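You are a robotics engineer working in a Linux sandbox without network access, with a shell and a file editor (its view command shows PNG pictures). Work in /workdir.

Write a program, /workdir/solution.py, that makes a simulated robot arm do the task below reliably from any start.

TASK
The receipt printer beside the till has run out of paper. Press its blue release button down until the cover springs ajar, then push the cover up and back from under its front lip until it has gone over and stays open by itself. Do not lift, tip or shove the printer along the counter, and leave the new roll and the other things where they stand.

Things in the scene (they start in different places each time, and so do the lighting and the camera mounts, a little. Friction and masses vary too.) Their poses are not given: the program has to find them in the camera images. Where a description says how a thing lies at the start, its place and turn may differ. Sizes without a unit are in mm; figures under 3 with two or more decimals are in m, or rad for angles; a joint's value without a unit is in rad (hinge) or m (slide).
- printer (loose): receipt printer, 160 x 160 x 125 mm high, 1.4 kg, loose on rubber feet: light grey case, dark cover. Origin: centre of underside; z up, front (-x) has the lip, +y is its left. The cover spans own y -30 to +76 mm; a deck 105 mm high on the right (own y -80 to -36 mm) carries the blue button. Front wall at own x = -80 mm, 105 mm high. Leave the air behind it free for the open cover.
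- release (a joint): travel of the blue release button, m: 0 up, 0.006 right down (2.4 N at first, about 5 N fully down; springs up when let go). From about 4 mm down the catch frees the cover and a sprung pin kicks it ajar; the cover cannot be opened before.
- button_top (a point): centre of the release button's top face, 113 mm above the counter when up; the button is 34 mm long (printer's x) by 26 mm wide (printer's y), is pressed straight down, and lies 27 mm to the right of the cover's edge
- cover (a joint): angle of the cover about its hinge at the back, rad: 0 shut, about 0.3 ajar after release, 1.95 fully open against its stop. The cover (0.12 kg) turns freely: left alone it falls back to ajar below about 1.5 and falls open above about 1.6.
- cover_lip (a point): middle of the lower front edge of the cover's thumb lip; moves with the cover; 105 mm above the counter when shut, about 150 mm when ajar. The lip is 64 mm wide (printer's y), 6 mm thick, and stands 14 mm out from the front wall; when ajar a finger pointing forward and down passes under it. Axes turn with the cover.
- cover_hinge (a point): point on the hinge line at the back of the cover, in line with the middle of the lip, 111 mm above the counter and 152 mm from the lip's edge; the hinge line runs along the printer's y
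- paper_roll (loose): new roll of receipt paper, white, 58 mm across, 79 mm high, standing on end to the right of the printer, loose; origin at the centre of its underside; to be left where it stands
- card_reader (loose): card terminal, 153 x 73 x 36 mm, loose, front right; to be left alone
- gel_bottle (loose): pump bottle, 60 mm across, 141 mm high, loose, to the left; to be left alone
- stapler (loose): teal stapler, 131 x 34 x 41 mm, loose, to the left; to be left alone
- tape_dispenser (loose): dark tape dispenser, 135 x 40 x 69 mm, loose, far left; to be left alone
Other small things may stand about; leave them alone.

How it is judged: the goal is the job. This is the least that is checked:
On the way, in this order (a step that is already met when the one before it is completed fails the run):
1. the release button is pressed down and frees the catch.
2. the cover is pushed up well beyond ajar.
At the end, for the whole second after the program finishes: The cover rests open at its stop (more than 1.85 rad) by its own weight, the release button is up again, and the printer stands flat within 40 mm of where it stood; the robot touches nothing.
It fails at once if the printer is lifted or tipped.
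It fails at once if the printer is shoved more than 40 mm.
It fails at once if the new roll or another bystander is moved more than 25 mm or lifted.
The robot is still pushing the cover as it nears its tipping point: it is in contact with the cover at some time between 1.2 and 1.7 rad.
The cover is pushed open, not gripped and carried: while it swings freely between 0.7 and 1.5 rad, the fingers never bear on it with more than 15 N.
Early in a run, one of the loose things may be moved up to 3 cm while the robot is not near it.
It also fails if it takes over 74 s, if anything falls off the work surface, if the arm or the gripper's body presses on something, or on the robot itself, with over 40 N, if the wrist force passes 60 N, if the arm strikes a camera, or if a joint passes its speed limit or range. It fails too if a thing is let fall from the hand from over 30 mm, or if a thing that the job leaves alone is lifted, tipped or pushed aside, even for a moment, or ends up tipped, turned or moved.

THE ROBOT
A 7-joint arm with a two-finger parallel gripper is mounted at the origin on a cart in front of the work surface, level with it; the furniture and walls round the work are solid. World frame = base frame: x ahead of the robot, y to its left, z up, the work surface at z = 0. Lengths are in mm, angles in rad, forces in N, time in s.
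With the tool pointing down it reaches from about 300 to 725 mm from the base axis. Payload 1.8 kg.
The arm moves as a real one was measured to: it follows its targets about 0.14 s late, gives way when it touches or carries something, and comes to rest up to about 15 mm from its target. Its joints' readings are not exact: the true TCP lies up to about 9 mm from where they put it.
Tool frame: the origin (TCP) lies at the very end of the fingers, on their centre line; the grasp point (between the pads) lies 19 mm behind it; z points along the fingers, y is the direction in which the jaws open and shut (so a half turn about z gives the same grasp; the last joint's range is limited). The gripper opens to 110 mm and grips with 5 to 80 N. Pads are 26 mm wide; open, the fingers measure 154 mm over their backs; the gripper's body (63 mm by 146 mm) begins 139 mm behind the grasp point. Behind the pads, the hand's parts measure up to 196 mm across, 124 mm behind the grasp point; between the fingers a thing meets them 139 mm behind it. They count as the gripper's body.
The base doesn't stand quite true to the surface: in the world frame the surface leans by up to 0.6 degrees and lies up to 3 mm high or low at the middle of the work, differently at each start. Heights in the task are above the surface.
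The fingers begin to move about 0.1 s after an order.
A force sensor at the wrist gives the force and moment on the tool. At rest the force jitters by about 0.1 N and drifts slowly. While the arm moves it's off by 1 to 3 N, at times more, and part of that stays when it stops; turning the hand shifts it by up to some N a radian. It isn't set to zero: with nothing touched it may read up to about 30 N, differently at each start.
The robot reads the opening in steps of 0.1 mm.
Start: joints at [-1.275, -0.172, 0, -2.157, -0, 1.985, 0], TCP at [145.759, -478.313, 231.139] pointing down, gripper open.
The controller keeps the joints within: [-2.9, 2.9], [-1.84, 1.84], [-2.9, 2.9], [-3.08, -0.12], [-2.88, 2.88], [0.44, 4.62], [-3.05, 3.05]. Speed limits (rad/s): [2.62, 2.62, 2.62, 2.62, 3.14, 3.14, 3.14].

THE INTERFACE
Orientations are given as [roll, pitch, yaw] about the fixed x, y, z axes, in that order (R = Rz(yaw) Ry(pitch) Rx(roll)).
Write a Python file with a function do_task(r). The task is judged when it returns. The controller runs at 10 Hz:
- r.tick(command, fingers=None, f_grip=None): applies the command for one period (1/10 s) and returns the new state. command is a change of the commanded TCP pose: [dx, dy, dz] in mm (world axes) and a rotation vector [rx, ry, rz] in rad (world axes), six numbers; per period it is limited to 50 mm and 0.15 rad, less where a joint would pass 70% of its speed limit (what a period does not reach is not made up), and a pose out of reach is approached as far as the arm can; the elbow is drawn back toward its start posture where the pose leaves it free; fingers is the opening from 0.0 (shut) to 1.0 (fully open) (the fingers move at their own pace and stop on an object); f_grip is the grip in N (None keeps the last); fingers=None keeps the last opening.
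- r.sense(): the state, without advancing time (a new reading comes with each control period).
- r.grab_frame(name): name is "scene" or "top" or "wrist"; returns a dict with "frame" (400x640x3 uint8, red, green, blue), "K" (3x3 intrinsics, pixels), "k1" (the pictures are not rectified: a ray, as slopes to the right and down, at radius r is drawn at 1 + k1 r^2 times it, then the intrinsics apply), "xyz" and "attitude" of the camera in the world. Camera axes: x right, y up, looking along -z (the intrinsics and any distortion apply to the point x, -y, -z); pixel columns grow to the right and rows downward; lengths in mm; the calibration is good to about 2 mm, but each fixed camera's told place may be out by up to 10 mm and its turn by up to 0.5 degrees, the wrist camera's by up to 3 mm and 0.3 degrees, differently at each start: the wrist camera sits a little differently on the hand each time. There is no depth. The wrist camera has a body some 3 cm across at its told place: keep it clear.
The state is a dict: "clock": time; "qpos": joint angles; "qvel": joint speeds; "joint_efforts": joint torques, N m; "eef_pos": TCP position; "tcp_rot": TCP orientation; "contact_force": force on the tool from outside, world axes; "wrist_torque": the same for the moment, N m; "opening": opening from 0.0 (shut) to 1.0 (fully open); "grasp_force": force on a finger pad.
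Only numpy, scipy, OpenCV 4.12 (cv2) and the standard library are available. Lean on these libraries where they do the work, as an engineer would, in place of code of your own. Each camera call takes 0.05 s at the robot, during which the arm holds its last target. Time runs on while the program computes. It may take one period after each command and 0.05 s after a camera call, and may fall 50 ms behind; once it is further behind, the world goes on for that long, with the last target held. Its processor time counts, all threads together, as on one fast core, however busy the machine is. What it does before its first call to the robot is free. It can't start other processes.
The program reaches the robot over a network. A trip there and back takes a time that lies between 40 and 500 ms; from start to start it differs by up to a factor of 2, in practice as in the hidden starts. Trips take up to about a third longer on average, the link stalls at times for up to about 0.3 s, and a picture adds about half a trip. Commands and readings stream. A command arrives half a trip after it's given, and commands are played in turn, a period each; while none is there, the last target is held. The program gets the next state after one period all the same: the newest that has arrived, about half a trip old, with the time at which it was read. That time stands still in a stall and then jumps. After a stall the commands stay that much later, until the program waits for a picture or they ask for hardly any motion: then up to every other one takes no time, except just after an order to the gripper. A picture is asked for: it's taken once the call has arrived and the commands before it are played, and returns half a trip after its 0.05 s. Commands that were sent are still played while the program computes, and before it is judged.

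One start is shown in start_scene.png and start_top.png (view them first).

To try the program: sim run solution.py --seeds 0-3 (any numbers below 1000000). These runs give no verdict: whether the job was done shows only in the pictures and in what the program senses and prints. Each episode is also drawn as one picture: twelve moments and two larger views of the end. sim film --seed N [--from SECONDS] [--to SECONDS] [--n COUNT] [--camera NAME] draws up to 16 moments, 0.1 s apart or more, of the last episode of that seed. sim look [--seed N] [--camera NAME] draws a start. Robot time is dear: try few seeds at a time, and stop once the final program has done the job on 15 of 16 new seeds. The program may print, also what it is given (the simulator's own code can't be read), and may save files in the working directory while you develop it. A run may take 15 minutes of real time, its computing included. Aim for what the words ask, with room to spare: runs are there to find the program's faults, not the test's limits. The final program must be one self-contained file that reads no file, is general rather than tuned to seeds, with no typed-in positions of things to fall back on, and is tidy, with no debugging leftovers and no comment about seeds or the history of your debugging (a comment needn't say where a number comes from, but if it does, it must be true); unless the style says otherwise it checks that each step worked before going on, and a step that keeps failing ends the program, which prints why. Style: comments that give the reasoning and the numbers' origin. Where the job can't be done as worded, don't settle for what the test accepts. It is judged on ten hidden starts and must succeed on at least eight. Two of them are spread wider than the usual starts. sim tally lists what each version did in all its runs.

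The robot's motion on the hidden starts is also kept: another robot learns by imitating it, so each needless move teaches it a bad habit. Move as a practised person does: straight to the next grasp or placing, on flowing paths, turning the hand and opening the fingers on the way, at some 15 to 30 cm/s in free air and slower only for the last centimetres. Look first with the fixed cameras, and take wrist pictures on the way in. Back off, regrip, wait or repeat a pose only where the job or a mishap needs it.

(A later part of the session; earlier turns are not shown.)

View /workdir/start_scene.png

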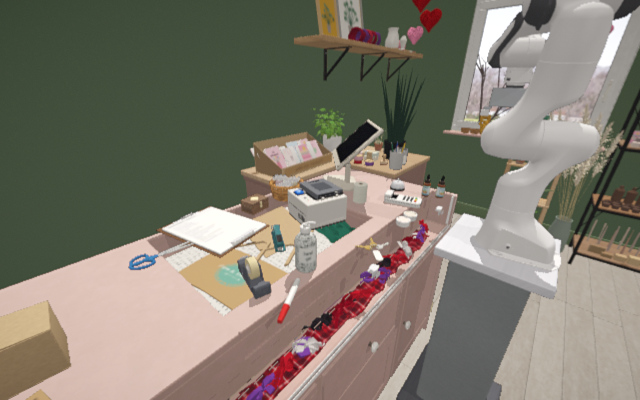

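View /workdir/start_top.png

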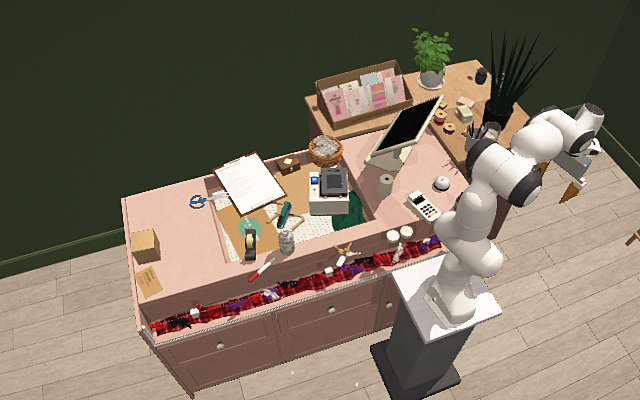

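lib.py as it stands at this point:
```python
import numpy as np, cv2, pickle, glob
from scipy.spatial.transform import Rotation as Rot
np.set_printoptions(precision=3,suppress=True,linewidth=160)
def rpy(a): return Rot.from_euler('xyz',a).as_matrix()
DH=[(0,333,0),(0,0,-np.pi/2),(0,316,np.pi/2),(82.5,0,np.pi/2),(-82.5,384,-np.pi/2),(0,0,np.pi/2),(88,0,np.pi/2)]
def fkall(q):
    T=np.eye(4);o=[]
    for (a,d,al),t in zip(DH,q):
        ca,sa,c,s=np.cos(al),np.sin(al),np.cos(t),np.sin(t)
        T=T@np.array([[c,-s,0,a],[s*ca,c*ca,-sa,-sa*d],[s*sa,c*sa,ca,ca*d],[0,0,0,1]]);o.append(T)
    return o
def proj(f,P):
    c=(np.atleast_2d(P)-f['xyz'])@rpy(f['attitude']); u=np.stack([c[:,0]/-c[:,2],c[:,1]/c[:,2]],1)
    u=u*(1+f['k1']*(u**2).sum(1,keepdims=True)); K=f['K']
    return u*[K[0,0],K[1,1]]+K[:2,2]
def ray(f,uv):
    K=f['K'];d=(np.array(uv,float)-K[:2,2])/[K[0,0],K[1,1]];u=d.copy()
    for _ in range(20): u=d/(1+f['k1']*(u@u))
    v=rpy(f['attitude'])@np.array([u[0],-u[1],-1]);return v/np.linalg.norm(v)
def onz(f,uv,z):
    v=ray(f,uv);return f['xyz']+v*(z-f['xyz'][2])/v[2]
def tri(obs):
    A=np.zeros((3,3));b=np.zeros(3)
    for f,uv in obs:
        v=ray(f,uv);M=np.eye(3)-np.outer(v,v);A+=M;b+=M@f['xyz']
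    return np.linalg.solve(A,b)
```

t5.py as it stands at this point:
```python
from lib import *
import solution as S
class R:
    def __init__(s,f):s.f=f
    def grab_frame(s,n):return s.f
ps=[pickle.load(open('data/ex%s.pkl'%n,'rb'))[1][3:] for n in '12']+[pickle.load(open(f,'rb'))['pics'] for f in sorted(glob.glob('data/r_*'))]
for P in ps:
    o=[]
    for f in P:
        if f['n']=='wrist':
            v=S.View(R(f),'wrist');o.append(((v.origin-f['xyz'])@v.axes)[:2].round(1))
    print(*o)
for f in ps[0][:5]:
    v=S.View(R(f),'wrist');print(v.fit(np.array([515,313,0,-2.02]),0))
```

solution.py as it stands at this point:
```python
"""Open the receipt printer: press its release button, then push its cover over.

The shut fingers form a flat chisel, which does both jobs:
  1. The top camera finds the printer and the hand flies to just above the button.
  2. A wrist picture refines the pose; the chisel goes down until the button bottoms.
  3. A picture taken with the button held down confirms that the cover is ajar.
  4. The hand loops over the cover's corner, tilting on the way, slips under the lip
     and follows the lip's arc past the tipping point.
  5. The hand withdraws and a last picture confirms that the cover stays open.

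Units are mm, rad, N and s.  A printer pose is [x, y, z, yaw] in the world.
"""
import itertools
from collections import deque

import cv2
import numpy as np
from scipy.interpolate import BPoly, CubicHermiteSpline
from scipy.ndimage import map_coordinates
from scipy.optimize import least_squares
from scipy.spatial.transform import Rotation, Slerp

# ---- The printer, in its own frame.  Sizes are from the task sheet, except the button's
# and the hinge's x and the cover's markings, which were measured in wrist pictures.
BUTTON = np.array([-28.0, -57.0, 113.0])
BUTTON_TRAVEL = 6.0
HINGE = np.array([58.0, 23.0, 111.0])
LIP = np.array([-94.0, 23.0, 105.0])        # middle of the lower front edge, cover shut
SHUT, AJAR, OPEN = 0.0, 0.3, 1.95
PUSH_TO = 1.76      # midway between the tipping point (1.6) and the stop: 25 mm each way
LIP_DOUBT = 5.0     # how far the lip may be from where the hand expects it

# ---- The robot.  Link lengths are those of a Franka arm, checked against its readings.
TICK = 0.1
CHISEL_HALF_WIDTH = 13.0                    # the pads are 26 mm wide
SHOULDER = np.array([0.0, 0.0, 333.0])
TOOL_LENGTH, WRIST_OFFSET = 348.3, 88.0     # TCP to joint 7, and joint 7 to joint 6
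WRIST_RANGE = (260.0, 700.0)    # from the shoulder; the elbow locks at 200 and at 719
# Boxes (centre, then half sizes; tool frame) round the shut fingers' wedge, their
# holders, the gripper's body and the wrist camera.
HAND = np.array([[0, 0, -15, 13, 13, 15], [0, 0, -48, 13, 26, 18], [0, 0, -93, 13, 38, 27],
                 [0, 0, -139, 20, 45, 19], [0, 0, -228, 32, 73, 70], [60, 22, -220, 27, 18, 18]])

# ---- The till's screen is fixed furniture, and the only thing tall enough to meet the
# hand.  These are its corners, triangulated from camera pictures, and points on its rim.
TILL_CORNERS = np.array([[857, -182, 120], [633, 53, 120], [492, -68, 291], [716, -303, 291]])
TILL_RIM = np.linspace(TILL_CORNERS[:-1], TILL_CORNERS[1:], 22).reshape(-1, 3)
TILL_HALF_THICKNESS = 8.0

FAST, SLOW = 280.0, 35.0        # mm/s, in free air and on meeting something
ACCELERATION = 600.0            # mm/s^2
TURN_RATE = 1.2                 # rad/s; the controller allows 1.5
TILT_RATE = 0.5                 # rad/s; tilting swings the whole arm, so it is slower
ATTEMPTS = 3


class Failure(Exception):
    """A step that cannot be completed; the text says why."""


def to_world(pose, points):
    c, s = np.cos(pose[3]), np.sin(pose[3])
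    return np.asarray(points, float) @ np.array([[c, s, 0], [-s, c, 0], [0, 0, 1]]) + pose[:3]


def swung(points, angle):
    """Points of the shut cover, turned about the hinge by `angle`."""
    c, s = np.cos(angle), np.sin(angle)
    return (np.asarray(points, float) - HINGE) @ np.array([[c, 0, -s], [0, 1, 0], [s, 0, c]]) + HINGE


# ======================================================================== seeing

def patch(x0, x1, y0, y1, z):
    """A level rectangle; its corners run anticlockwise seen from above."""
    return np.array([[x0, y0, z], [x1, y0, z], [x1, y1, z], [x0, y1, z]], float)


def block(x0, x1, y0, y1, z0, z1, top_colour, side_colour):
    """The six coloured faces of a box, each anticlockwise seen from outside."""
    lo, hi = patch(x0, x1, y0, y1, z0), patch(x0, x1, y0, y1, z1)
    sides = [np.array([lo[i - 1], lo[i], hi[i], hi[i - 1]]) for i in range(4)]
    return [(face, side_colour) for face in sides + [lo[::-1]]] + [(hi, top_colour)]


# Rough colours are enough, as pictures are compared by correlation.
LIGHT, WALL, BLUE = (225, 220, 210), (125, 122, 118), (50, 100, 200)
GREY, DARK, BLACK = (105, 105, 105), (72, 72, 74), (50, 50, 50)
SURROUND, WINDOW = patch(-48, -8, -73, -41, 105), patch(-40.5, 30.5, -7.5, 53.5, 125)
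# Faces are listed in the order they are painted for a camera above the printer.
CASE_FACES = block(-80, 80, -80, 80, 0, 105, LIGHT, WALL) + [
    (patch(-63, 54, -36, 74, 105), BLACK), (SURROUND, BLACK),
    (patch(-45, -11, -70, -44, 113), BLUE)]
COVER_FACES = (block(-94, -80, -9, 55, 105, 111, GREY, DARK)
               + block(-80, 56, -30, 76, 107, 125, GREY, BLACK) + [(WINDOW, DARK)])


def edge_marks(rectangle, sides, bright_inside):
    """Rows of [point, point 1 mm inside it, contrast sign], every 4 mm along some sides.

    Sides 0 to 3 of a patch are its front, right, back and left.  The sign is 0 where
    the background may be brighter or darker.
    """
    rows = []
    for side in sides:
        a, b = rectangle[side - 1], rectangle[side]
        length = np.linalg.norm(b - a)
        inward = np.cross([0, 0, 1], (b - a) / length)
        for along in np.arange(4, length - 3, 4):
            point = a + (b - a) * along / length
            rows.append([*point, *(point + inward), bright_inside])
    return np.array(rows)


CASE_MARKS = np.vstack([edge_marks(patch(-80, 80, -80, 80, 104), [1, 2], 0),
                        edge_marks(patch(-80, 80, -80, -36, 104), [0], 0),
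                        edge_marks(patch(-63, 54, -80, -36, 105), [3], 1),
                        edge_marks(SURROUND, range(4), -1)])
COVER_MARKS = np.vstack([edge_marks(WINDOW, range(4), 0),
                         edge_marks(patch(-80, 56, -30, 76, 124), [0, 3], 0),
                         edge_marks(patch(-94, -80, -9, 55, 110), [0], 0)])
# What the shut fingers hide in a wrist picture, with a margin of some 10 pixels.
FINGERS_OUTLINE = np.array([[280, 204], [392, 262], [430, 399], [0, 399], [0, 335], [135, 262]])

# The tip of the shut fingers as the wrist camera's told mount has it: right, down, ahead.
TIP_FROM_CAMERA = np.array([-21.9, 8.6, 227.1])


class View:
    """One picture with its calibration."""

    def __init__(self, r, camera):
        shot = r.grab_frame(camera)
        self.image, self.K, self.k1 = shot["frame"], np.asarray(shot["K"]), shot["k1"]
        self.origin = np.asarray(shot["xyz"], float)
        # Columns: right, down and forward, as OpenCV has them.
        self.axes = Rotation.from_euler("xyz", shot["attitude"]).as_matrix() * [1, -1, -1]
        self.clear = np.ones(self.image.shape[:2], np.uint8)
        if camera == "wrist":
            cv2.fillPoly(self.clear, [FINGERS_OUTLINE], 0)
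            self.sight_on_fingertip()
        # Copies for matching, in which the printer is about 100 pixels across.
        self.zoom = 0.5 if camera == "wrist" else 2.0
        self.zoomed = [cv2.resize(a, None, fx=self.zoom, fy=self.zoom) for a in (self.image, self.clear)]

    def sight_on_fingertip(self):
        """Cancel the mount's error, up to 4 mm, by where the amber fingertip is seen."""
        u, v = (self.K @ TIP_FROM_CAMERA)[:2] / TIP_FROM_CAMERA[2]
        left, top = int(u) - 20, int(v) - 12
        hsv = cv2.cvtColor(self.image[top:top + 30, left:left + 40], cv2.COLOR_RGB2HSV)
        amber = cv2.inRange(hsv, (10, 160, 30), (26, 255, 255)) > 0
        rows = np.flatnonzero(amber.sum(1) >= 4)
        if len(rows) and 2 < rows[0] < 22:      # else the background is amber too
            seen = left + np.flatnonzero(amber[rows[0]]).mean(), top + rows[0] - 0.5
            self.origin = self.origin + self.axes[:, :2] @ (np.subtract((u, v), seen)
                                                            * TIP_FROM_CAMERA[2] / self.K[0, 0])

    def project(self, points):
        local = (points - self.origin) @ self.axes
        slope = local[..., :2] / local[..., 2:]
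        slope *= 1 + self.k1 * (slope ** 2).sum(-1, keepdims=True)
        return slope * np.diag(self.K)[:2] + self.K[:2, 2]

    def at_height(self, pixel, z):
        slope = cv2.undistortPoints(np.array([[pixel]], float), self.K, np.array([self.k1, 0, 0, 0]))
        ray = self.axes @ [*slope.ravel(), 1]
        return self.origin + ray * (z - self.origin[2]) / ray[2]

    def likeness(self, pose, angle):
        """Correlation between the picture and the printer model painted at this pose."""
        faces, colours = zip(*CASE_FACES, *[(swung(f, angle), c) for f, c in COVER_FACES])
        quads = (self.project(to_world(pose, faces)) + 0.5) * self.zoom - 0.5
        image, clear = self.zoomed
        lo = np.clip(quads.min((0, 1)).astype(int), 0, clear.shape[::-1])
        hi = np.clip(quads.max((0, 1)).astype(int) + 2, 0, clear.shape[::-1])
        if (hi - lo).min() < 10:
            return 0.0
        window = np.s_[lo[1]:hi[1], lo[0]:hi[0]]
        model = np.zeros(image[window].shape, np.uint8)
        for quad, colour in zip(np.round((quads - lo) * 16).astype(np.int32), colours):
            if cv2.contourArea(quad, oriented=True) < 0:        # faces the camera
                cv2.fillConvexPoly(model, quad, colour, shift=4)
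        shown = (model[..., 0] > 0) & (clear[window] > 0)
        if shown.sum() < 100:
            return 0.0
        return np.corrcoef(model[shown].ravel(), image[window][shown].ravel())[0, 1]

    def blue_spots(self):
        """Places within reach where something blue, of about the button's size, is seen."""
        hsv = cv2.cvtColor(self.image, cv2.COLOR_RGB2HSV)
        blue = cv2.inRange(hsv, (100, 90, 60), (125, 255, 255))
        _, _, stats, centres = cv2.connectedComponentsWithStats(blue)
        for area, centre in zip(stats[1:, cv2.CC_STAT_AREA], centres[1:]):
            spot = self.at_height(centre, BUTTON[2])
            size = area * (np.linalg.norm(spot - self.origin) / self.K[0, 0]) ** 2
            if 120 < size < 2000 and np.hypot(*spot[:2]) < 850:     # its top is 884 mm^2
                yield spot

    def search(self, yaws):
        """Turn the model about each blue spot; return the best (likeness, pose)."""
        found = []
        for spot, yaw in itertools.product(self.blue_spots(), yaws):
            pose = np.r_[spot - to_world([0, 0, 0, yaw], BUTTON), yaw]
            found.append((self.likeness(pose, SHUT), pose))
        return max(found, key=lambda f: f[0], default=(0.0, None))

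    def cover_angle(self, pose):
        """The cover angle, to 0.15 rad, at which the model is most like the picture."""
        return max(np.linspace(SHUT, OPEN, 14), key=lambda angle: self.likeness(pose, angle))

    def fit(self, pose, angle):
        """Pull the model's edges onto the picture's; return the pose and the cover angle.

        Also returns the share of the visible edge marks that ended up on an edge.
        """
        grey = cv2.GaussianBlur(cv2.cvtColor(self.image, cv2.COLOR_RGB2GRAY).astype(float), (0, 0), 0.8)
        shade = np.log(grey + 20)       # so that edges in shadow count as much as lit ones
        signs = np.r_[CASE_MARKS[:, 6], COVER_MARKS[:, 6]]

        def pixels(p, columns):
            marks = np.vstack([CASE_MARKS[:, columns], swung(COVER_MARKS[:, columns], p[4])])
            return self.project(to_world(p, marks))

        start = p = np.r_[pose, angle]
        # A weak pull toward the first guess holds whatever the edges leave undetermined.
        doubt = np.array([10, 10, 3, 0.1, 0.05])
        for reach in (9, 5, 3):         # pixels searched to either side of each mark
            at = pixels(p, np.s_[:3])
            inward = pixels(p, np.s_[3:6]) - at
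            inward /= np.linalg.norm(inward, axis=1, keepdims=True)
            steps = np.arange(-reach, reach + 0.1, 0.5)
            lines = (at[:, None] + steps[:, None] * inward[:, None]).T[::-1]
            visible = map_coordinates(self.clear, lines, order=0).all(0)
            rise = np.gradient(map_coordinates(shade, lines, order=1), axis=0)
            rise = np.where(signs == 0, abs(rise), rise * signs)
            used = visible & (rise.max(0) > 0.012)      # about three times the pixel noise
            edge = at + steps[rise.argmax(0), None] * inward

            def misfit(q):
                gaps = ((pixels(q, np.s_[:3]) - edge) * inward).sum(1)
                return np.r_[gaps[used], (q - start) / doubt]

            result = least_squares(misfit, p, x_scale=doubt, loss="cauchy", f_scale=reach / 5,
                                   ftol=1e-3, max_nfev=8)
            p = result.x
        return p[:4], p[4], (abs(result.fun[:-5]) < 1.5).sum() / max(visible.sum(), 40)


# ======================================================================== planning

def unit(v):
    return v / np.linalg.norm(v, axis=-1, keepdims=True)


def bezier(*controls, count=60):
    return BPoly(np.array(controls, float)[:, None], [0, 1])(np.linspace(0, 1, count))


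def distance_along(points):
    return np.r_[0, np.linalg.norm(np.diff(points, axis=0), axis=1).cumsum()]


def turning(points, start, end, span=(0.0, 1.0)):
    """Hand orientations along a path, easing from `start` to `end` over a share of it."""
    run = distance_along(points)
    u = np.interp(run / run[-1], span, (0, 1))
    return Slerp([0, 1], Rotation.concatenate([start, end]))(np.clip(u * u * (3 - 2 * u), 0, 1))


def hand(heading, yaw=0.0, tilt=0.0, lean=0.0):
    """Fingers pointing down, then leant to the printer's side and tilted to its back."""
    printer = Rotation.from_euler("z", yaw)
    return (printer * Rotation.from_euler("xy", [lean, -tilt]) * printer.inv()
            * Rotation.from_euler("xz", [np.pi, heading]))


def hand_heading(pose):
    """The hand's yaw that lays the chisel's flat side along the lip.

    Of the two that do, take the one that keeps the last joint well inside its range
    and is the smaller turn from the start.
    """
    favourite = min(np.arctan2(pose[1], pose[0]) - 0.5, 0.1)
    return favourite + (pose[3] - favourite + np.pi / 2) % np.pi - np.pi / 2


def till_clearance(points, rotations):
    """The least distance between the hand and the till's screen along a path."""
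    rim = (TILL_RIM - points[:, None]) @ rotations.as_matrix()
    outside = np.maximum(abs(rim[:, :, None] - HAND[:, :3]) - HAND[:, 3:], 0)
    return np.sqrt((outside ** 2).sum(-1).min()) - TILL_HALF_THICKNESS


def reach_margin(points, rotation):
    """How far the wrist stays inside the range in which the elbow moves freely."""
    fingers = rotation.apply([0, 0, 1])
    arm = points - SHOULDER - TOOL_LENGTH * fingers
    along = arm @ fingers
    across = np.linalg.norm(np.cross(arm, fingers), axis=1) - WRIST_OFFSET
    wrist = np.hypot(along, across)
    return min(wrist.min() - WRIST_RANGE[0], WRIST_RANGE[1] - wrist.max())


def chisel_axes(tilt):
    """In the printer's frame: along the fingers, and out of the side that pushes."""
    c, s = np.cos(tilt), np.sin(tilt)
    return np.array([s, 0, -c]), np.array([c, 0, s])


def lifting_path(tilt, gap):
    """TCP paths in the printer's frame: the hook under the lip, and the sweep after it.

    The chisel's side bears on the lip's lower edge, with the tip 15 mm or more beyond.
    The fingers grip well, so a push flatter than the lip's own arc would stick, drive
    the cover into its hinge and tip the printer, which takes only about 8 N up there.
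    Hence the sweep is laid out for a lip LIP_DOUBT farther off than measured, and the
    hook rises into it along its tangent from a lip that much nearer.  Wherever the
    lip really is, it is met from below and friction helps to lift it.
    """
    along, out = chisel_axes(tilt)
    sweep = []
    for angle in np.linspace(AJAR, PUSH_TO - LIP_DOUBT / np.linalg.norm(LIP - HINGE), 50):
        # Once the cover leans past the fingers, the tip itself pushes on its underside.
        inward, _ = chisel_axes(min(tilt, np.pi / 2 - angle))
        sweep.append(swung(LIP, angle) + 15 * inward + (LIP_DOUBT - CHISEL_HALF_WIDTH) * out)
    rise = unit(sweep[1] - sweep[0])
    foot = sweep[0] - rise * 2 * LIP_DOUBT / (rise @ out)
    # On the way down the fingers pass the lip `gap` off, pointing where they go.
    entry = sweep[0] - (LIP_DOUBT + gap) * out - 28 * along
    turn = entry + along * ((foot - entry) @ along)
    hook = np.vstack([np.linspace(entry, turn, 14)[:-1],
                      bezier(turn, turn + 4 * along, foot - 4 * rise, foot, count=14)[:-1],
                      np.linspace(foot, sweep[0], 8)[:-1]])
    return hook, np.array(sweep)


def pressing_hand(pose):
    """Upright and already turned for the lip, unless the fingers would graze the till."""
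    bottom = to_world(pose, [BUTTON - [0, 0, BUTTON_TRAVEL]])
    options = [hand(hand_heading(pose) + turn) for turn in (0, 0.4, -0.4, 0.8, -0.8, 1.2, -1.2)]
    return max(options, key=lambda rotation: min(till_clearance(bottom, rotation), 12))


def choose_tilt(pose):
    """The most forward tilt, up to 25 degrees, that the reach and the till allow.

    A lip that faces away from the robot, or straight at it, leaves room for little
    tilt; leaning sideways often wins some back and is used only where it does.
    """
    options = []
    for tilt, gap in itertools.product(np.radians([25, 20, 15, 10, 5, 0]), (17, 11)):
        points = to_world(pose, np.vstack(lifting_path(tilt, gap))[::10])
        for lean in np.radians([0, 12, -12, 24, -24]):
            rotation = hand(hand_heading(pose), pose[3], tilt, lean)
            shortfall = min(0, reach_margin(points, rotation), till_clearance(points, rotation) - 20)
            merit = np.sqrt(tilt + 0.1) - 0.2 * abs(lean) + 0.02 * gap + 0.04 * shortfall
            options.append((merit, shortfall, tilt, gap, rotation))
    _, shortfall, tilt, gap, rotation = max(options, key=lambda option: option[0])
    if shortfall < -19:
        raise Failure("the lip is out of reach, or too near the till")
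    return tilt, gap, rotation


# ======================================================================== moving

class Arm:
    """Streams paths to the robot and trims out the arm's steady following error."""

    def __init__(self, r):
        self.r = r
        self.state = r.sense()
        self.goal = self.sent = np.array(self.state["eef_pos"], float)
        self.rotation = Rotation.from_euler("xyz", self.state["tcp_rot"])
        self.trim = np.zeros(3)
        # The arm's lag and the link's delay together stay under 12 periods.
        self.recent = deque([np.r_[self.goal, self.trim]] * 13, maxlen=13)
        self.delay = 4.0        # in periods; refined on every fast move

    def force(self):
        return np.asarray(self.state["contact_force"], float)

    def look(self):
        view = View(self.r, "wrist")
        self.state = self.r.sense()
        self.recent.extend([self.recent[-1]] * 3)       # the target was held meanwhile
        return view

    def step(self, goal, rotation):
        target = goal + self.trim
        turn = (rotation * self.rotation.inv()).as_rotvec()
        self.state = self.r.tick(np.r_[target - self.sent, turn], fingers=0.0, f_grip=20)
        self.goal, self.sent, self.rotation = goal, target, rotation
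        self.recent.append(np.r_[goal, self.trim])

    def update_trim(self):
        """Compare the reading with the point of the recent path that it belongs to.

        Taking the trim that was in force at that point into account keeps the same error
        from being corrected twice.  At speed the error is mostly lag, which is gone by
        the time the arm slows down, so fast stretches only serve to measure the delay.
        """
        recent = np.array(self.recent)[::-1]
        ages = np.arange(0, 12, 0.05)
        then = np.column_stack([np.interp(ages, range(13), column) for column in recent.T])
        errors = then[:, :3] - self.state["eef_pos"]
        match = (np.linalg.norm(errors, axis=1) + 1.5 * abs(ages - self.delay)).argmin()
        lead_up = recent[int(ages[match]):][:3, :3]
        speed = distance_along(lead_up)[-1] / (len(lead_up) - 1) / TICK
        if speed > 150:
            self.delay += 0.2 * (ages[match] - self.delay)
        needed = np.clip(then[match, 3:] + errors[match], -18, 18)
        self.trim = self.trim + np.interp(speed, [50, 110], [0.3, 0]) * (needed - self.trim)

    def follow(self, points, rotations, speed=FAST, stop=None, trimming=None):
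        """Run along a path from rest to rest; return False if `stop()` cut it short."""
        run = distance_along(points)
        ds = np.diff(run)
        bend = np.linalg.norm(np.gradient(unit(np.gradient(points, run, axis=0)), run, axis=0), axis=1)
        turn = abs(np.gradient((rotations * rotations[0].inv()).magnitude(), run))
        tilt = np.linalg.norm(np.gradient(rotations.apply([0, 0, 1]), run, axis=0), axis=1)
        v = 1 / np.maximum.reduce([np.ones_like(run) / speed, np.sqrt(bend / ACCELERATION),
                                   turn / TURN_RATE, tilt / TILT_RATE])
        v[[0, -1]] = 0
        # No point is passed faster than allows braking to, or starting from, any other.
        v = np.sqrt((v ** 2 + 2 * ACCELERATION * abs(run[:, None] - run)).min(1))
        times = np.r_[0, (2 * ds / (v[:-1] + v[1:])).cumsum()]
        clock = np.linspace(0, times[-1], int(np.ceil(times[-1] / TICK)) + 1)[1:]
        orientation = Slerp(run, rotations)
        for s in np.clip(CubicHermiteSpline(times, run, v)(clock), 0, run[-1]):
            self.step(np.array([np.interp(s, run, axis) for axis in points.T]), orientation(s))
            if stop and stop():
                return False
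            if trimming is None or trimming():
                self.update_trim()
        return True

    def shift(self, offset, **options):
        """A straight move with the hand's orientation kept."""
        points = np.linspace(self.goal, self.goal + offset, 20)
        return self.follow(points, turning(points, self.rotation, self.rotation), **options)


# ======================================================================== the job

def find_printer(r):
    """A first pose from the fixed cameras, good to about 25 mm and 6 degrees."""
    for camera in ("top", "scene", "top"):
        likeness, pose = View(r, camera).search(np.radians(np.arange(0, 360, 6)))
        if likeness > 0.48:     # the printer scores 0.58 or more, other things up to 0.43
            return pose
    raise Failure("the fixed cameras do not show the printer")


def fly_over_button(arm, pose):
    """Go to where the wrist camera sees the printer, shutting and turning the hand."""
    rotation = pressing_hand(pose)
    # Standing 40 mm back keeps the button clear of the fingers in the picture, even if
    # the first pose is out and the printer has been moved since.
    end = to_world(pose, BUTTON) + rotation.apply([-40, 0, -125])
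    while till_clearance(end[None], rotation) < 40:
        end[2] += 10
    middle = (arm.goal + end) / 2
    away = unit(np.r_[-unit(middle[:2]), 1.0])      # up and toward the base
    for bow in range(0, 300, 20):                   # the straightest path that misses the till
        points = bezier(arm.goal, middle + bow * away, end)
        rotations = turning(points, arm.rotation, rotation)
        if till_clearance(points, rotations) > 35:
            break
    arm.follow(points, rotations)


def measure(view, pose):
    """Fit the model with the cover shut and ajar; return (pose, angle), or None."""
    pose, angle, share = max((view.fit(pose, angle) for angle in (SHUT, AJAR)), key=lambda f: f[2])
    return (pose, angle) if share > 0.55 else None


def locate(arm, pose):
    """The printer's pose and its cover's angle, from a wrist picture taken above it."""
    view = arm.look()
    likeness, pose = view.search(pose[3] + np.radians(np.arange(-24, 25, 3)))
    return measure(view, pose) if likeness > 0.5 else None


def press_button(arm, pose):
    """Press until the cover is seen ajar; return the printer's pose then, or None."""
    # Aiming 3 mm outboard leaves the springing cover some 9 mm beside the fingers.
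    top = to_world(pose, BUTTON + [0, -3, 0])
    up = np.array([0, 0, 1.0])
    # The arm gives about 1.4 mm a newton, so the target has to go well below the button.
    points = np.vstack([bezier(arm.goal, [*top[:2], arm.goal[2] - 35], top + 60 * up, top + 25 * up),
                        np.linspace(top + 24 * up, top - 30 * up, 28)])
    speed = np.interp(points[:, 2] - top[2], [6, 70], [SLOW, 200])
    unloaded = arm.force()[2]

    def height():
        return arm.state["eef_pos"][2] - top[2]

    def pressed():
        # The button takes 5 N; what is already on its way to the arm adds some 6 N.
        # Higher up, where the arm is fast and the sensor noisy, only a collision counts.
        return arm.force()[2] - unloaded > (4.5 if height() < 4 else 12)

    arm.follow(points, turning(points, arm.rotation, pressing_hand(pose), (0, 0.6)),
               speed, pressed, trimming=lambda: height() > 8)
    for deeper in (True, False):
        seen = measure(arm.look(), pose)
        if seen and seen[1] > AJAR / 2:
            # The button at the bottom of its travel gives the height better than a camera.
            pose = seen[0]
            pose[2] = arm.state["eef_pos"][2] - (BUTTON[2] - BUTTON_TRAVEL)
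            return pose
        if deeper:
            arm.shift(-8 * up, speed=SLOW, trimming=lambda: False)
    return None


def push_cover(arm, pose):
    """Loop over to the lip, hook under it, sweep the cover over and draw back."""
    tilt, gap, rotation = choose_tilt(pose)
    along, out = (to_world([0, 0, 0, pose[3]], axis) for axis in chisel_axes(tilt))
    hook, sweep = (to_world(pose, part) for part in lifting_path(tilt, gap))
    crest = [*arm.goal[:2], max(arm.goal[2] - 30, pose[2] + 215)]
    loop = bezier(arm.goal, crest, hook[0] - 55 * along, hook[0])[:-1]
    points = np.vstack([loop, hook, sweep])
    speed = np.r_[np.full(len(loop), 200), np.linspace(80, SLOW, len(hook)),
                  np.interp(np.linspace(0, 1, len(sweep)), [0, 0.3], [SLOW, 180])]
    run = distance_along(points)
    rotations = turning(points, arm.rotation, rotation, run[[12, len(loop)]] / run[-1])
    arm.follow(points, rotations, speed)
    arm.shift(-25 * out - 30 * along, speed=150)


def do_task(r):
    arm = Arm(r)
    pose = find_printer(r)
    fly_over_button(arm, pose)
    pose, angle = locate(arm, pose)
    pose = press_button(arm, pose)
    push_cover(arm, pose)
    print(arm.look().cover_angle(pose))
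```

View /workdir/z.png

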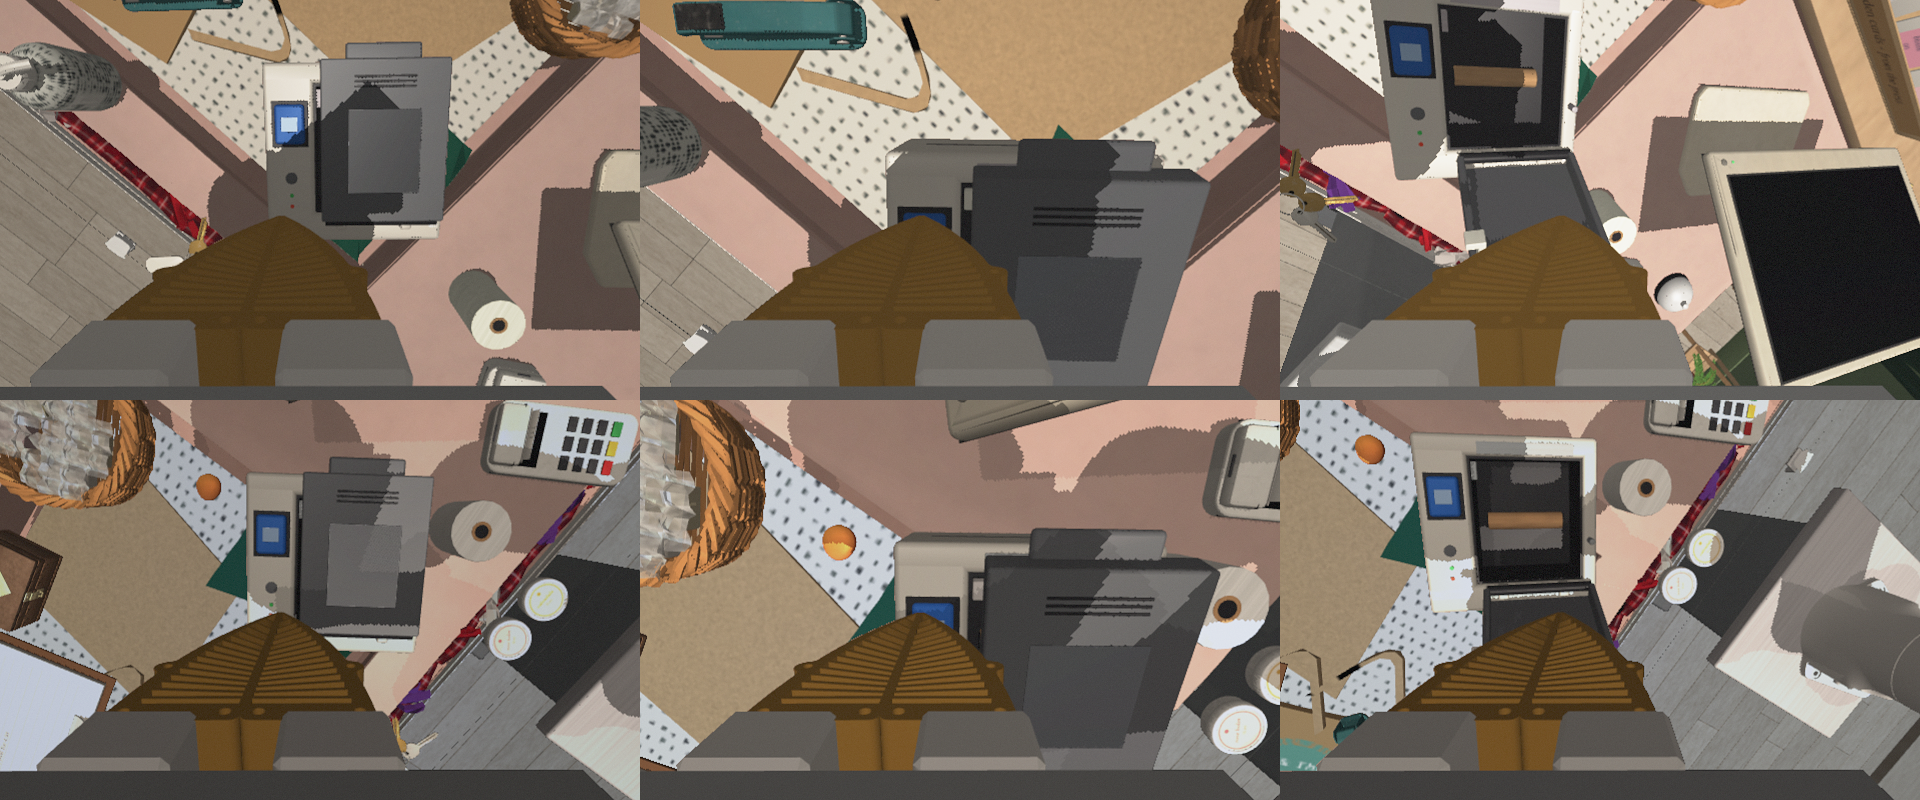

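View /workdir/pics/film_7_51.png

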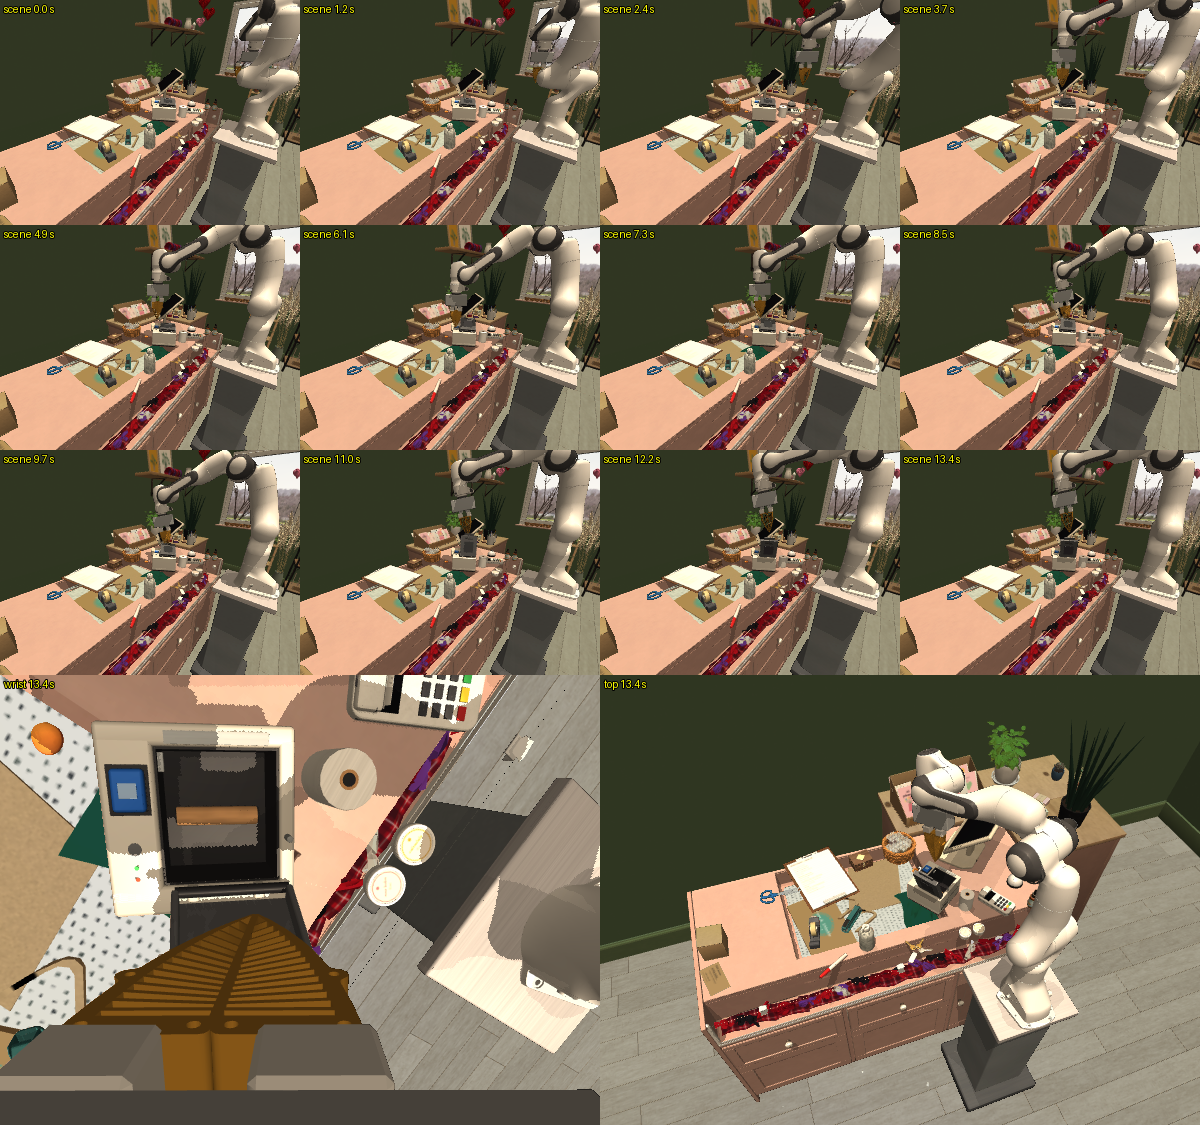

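```bash
cd /workdir; sim film --seed 3 --from 6.0 --to 7.5 --n 16 --camera wrist; cat > t6.py <<'E'
from lib import *
ps=[pickle.load(open('data/ex%s.pkl'%n,'rb'))[1][3:] for n in '12']+[pickle.load(open(f,'rb'))['pics'] for f in sorted(glob.glob('data/r_*'))]
o=[]
for P in ps:
    for f in P:
        if f['n']=='wrist':
            c=f['frame'][195:255,232:332];h=cv2.cvtColor(c,cv2.COLOR_RGB2HSV);m=cv2.inRange(h,(12,170,30),(24,255,255))
            o.append(np.vstack([c[...,::-1],cv2.cvtColor(m,8)]));print(np.median(h[35:45,40:55].reshape(-1,3),0),end=' ')
o=o[:21];cv2.imwrite('z.png',cv2.resize(np.vstack([np.hstack(o[i:i+7]) for i in(0,7,14)]),None,fx=2.7,fy=2.7,interpolation=0))
E
python3 t6.py
```

View /workdir/z.png

```text
picture: /workdir/pics/part_1_3.png
[ 16.  160.5  86. ] [ 16. 159.  86.] [ 16. 156.  92.] [ 16. 155.  91.] [ 16. 155.  91.] [ 16. 156.  97.] [ 16. 155.  98.] [ 16.  160.  100.5] [ 16.  166.  111.5] [ 17.  170.5  72. ] [ 17.  170.5  83. ] [ 17. 169.  79.] [ 16. 171.  74.] [ 16. 171.  79.] [ 16. 178. 112.] [ 18. 161.  77.] [ 18. 162.  87.] [ 18. 161. 102.] [ 17. 169.  77.] [ 17. 168.  92.] [ 17.  168.   89.5]
```

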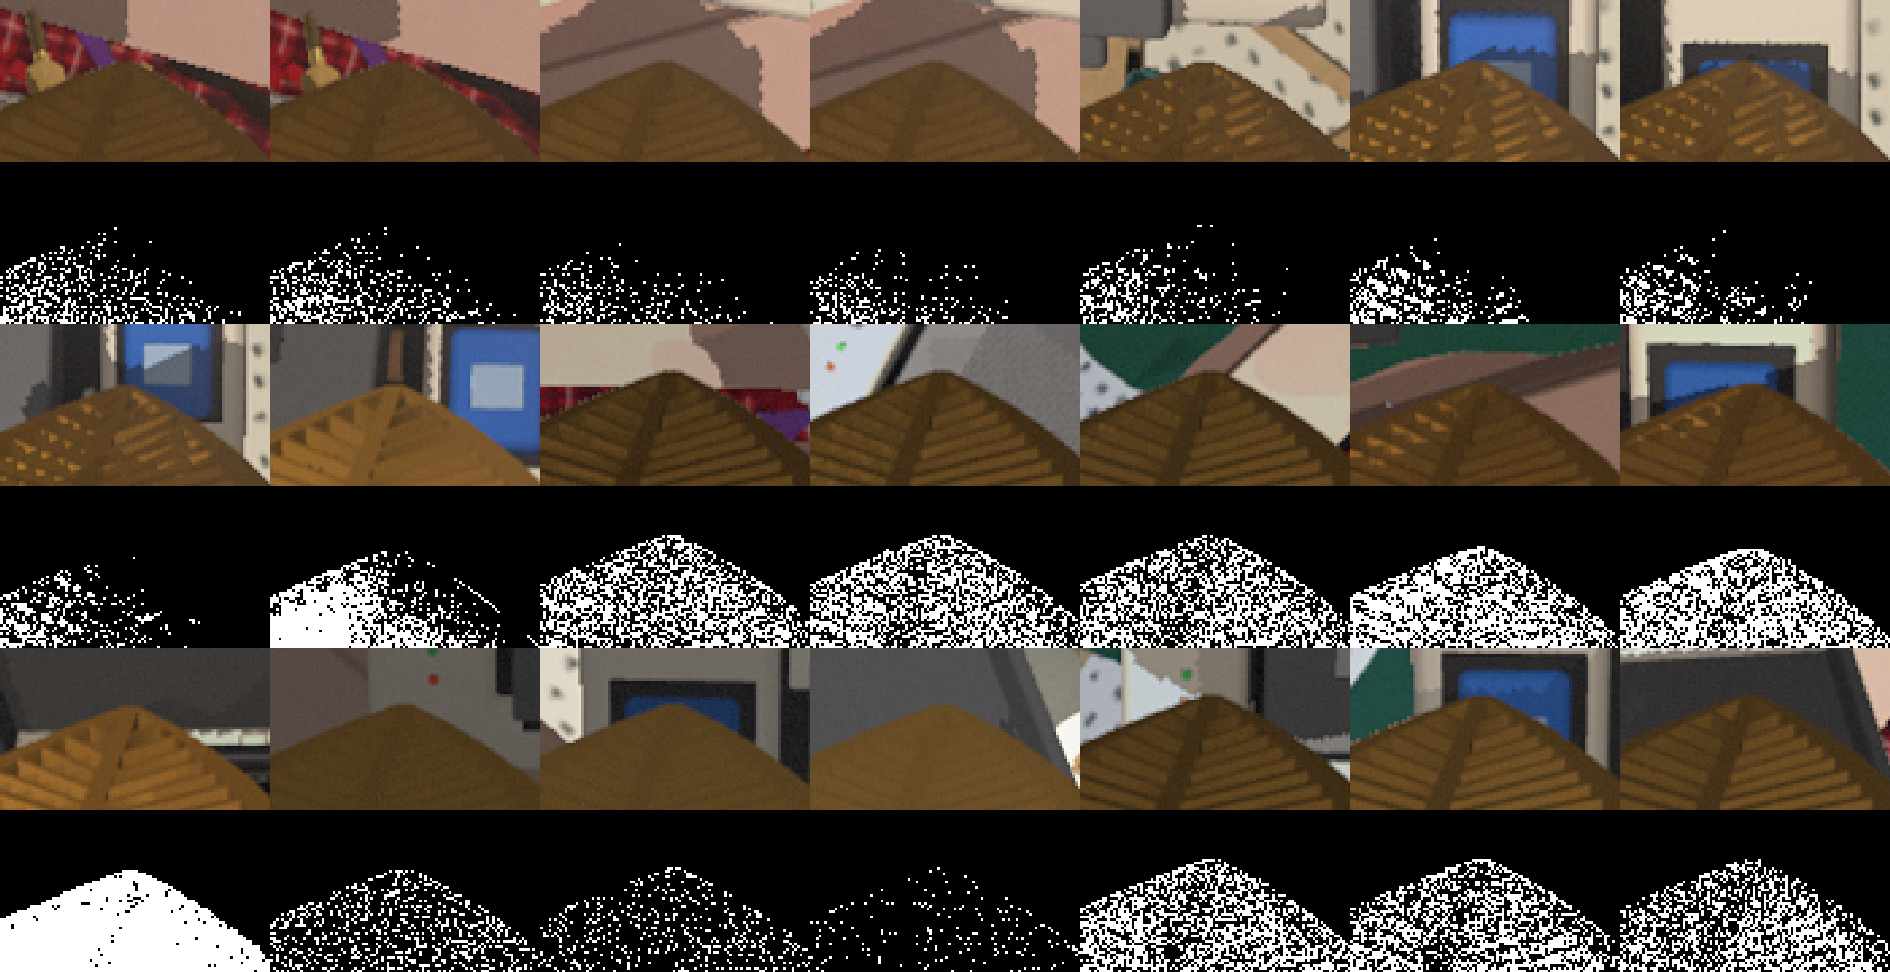

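View /workdir/pics/part_1_3.png

```bash
cd /workdir; python3 - <<'E'
s=open('solution.py').read()
i=s.index("    def sight_on_fingertip");j=s.index("    def project")
s=s[:i]+'''    def sight_on_fingertip(self):
        """Cancel the mount's error, up to 4 mm, by where the fingertip is really seen."""
        u, v = (self.K @ TIP_FROM_CAMERA)[:2] / TIP_FROM_CAMERA[2]
        left, top = int(u) - 50, int(v) - 20
        crop = cv2.blur(self.image[top:top + 60, left:left + 100].astype(np.float32), (2, 2)) + 1
        tint = crop / crop.sum(2, keepdims=True)        # the same in light and in shade
        own = np.median(tint[45:, 40:60], axis=(0, 1))
        finger = (np.linalg.norm(tint - own, axis=2) < 0.06).astype(np.float32)
        # The fingers' outline falls away at 0.44 to the left of the tip and 0.6 to the right.
        rows, columns = np.mgrid[-10:30, -40:40]
        wedge = rows >= np.maximum(0, np.maximum(-0.44 * columns, 0.6 * columns) - 1.5)
        _, score, _, (dx, dy) = cv2.minMaxLoc(
            cv2.matchTemplate(finger, wedge.astype(np.float32), cv2.TM_CCOEFF_NORMED))
        if score > 0.75:        # else the background has the fingers' colour
            miss = np.array([u - (left + 39.5 + dx), v - (top + 9 + dy)])
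            self.origin = self.origin + self.axes[:, :2] @ miss * TIP_FROM_CAMERA[2] / self.K[0, 0]

'''+s[j:]
open('solution.py','w').write(s)
E
python3 t5.py
```

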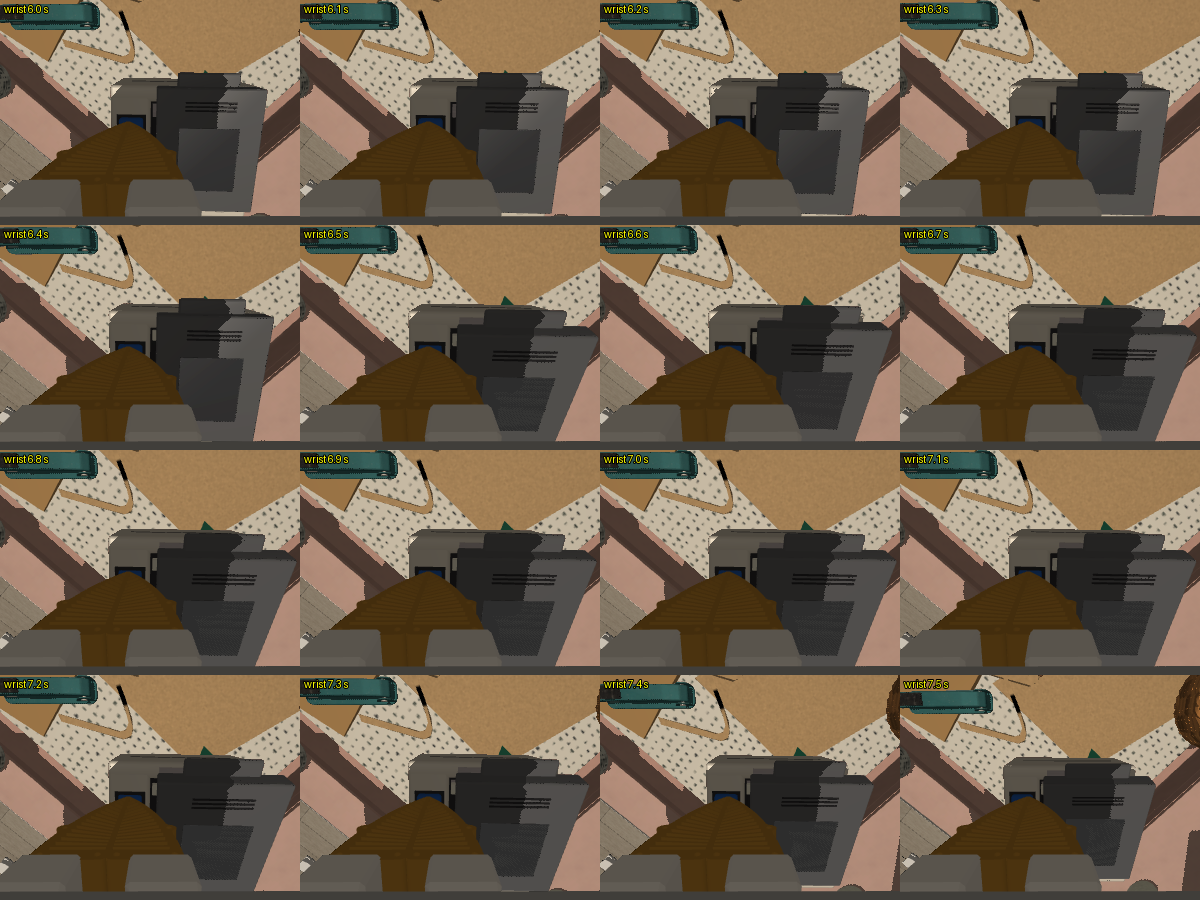

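```text
[ 2.7 -1.3] [ 2.7 -1.3] [ 2.7 -1.3] [ 2.7 -1.3] [ 3.3 -1.3] [ 3.3 -1.3] [ 3.3 -1.3] [ 3.3 -1.3] [ 2.7 -1.3]
[1.  1.7] [1.5 1.7] [1.5 1.7]
[ 1.5 -0.7] [ 1.  -1.3] [ 1.5 -0.7]
[ 1.  -0.1] [ 0.4 -0.1] [ 0.4 -0.1]
[1.  1.7] [1.5 1.7] [1.  1.7]
(array([514.157, 310.528,   2.524,  -2.023]), np.float64(-0.0021359480600619696), np.float64(0.8906882591093117))
(array([514.152, 310.643,   2.118,  -2.022]), np.float64(0.003444068752813602), np.float64(0.9206349206349206))
(array([513.436, 311.285,   1.959,  -2.023]), np.float64(0.009560698241001624), np.float64(0.8754863813229572))
(array([513.322, 311.232,   1.664,  -2.024]), np.float64(0.011896457210876461), np.float64(0.8745098039215686))
(array([513.414, 312.321,   1.367,  -2.026]), np.float64(0.016502192001630875), np.float64(0.9314079422382672))
```

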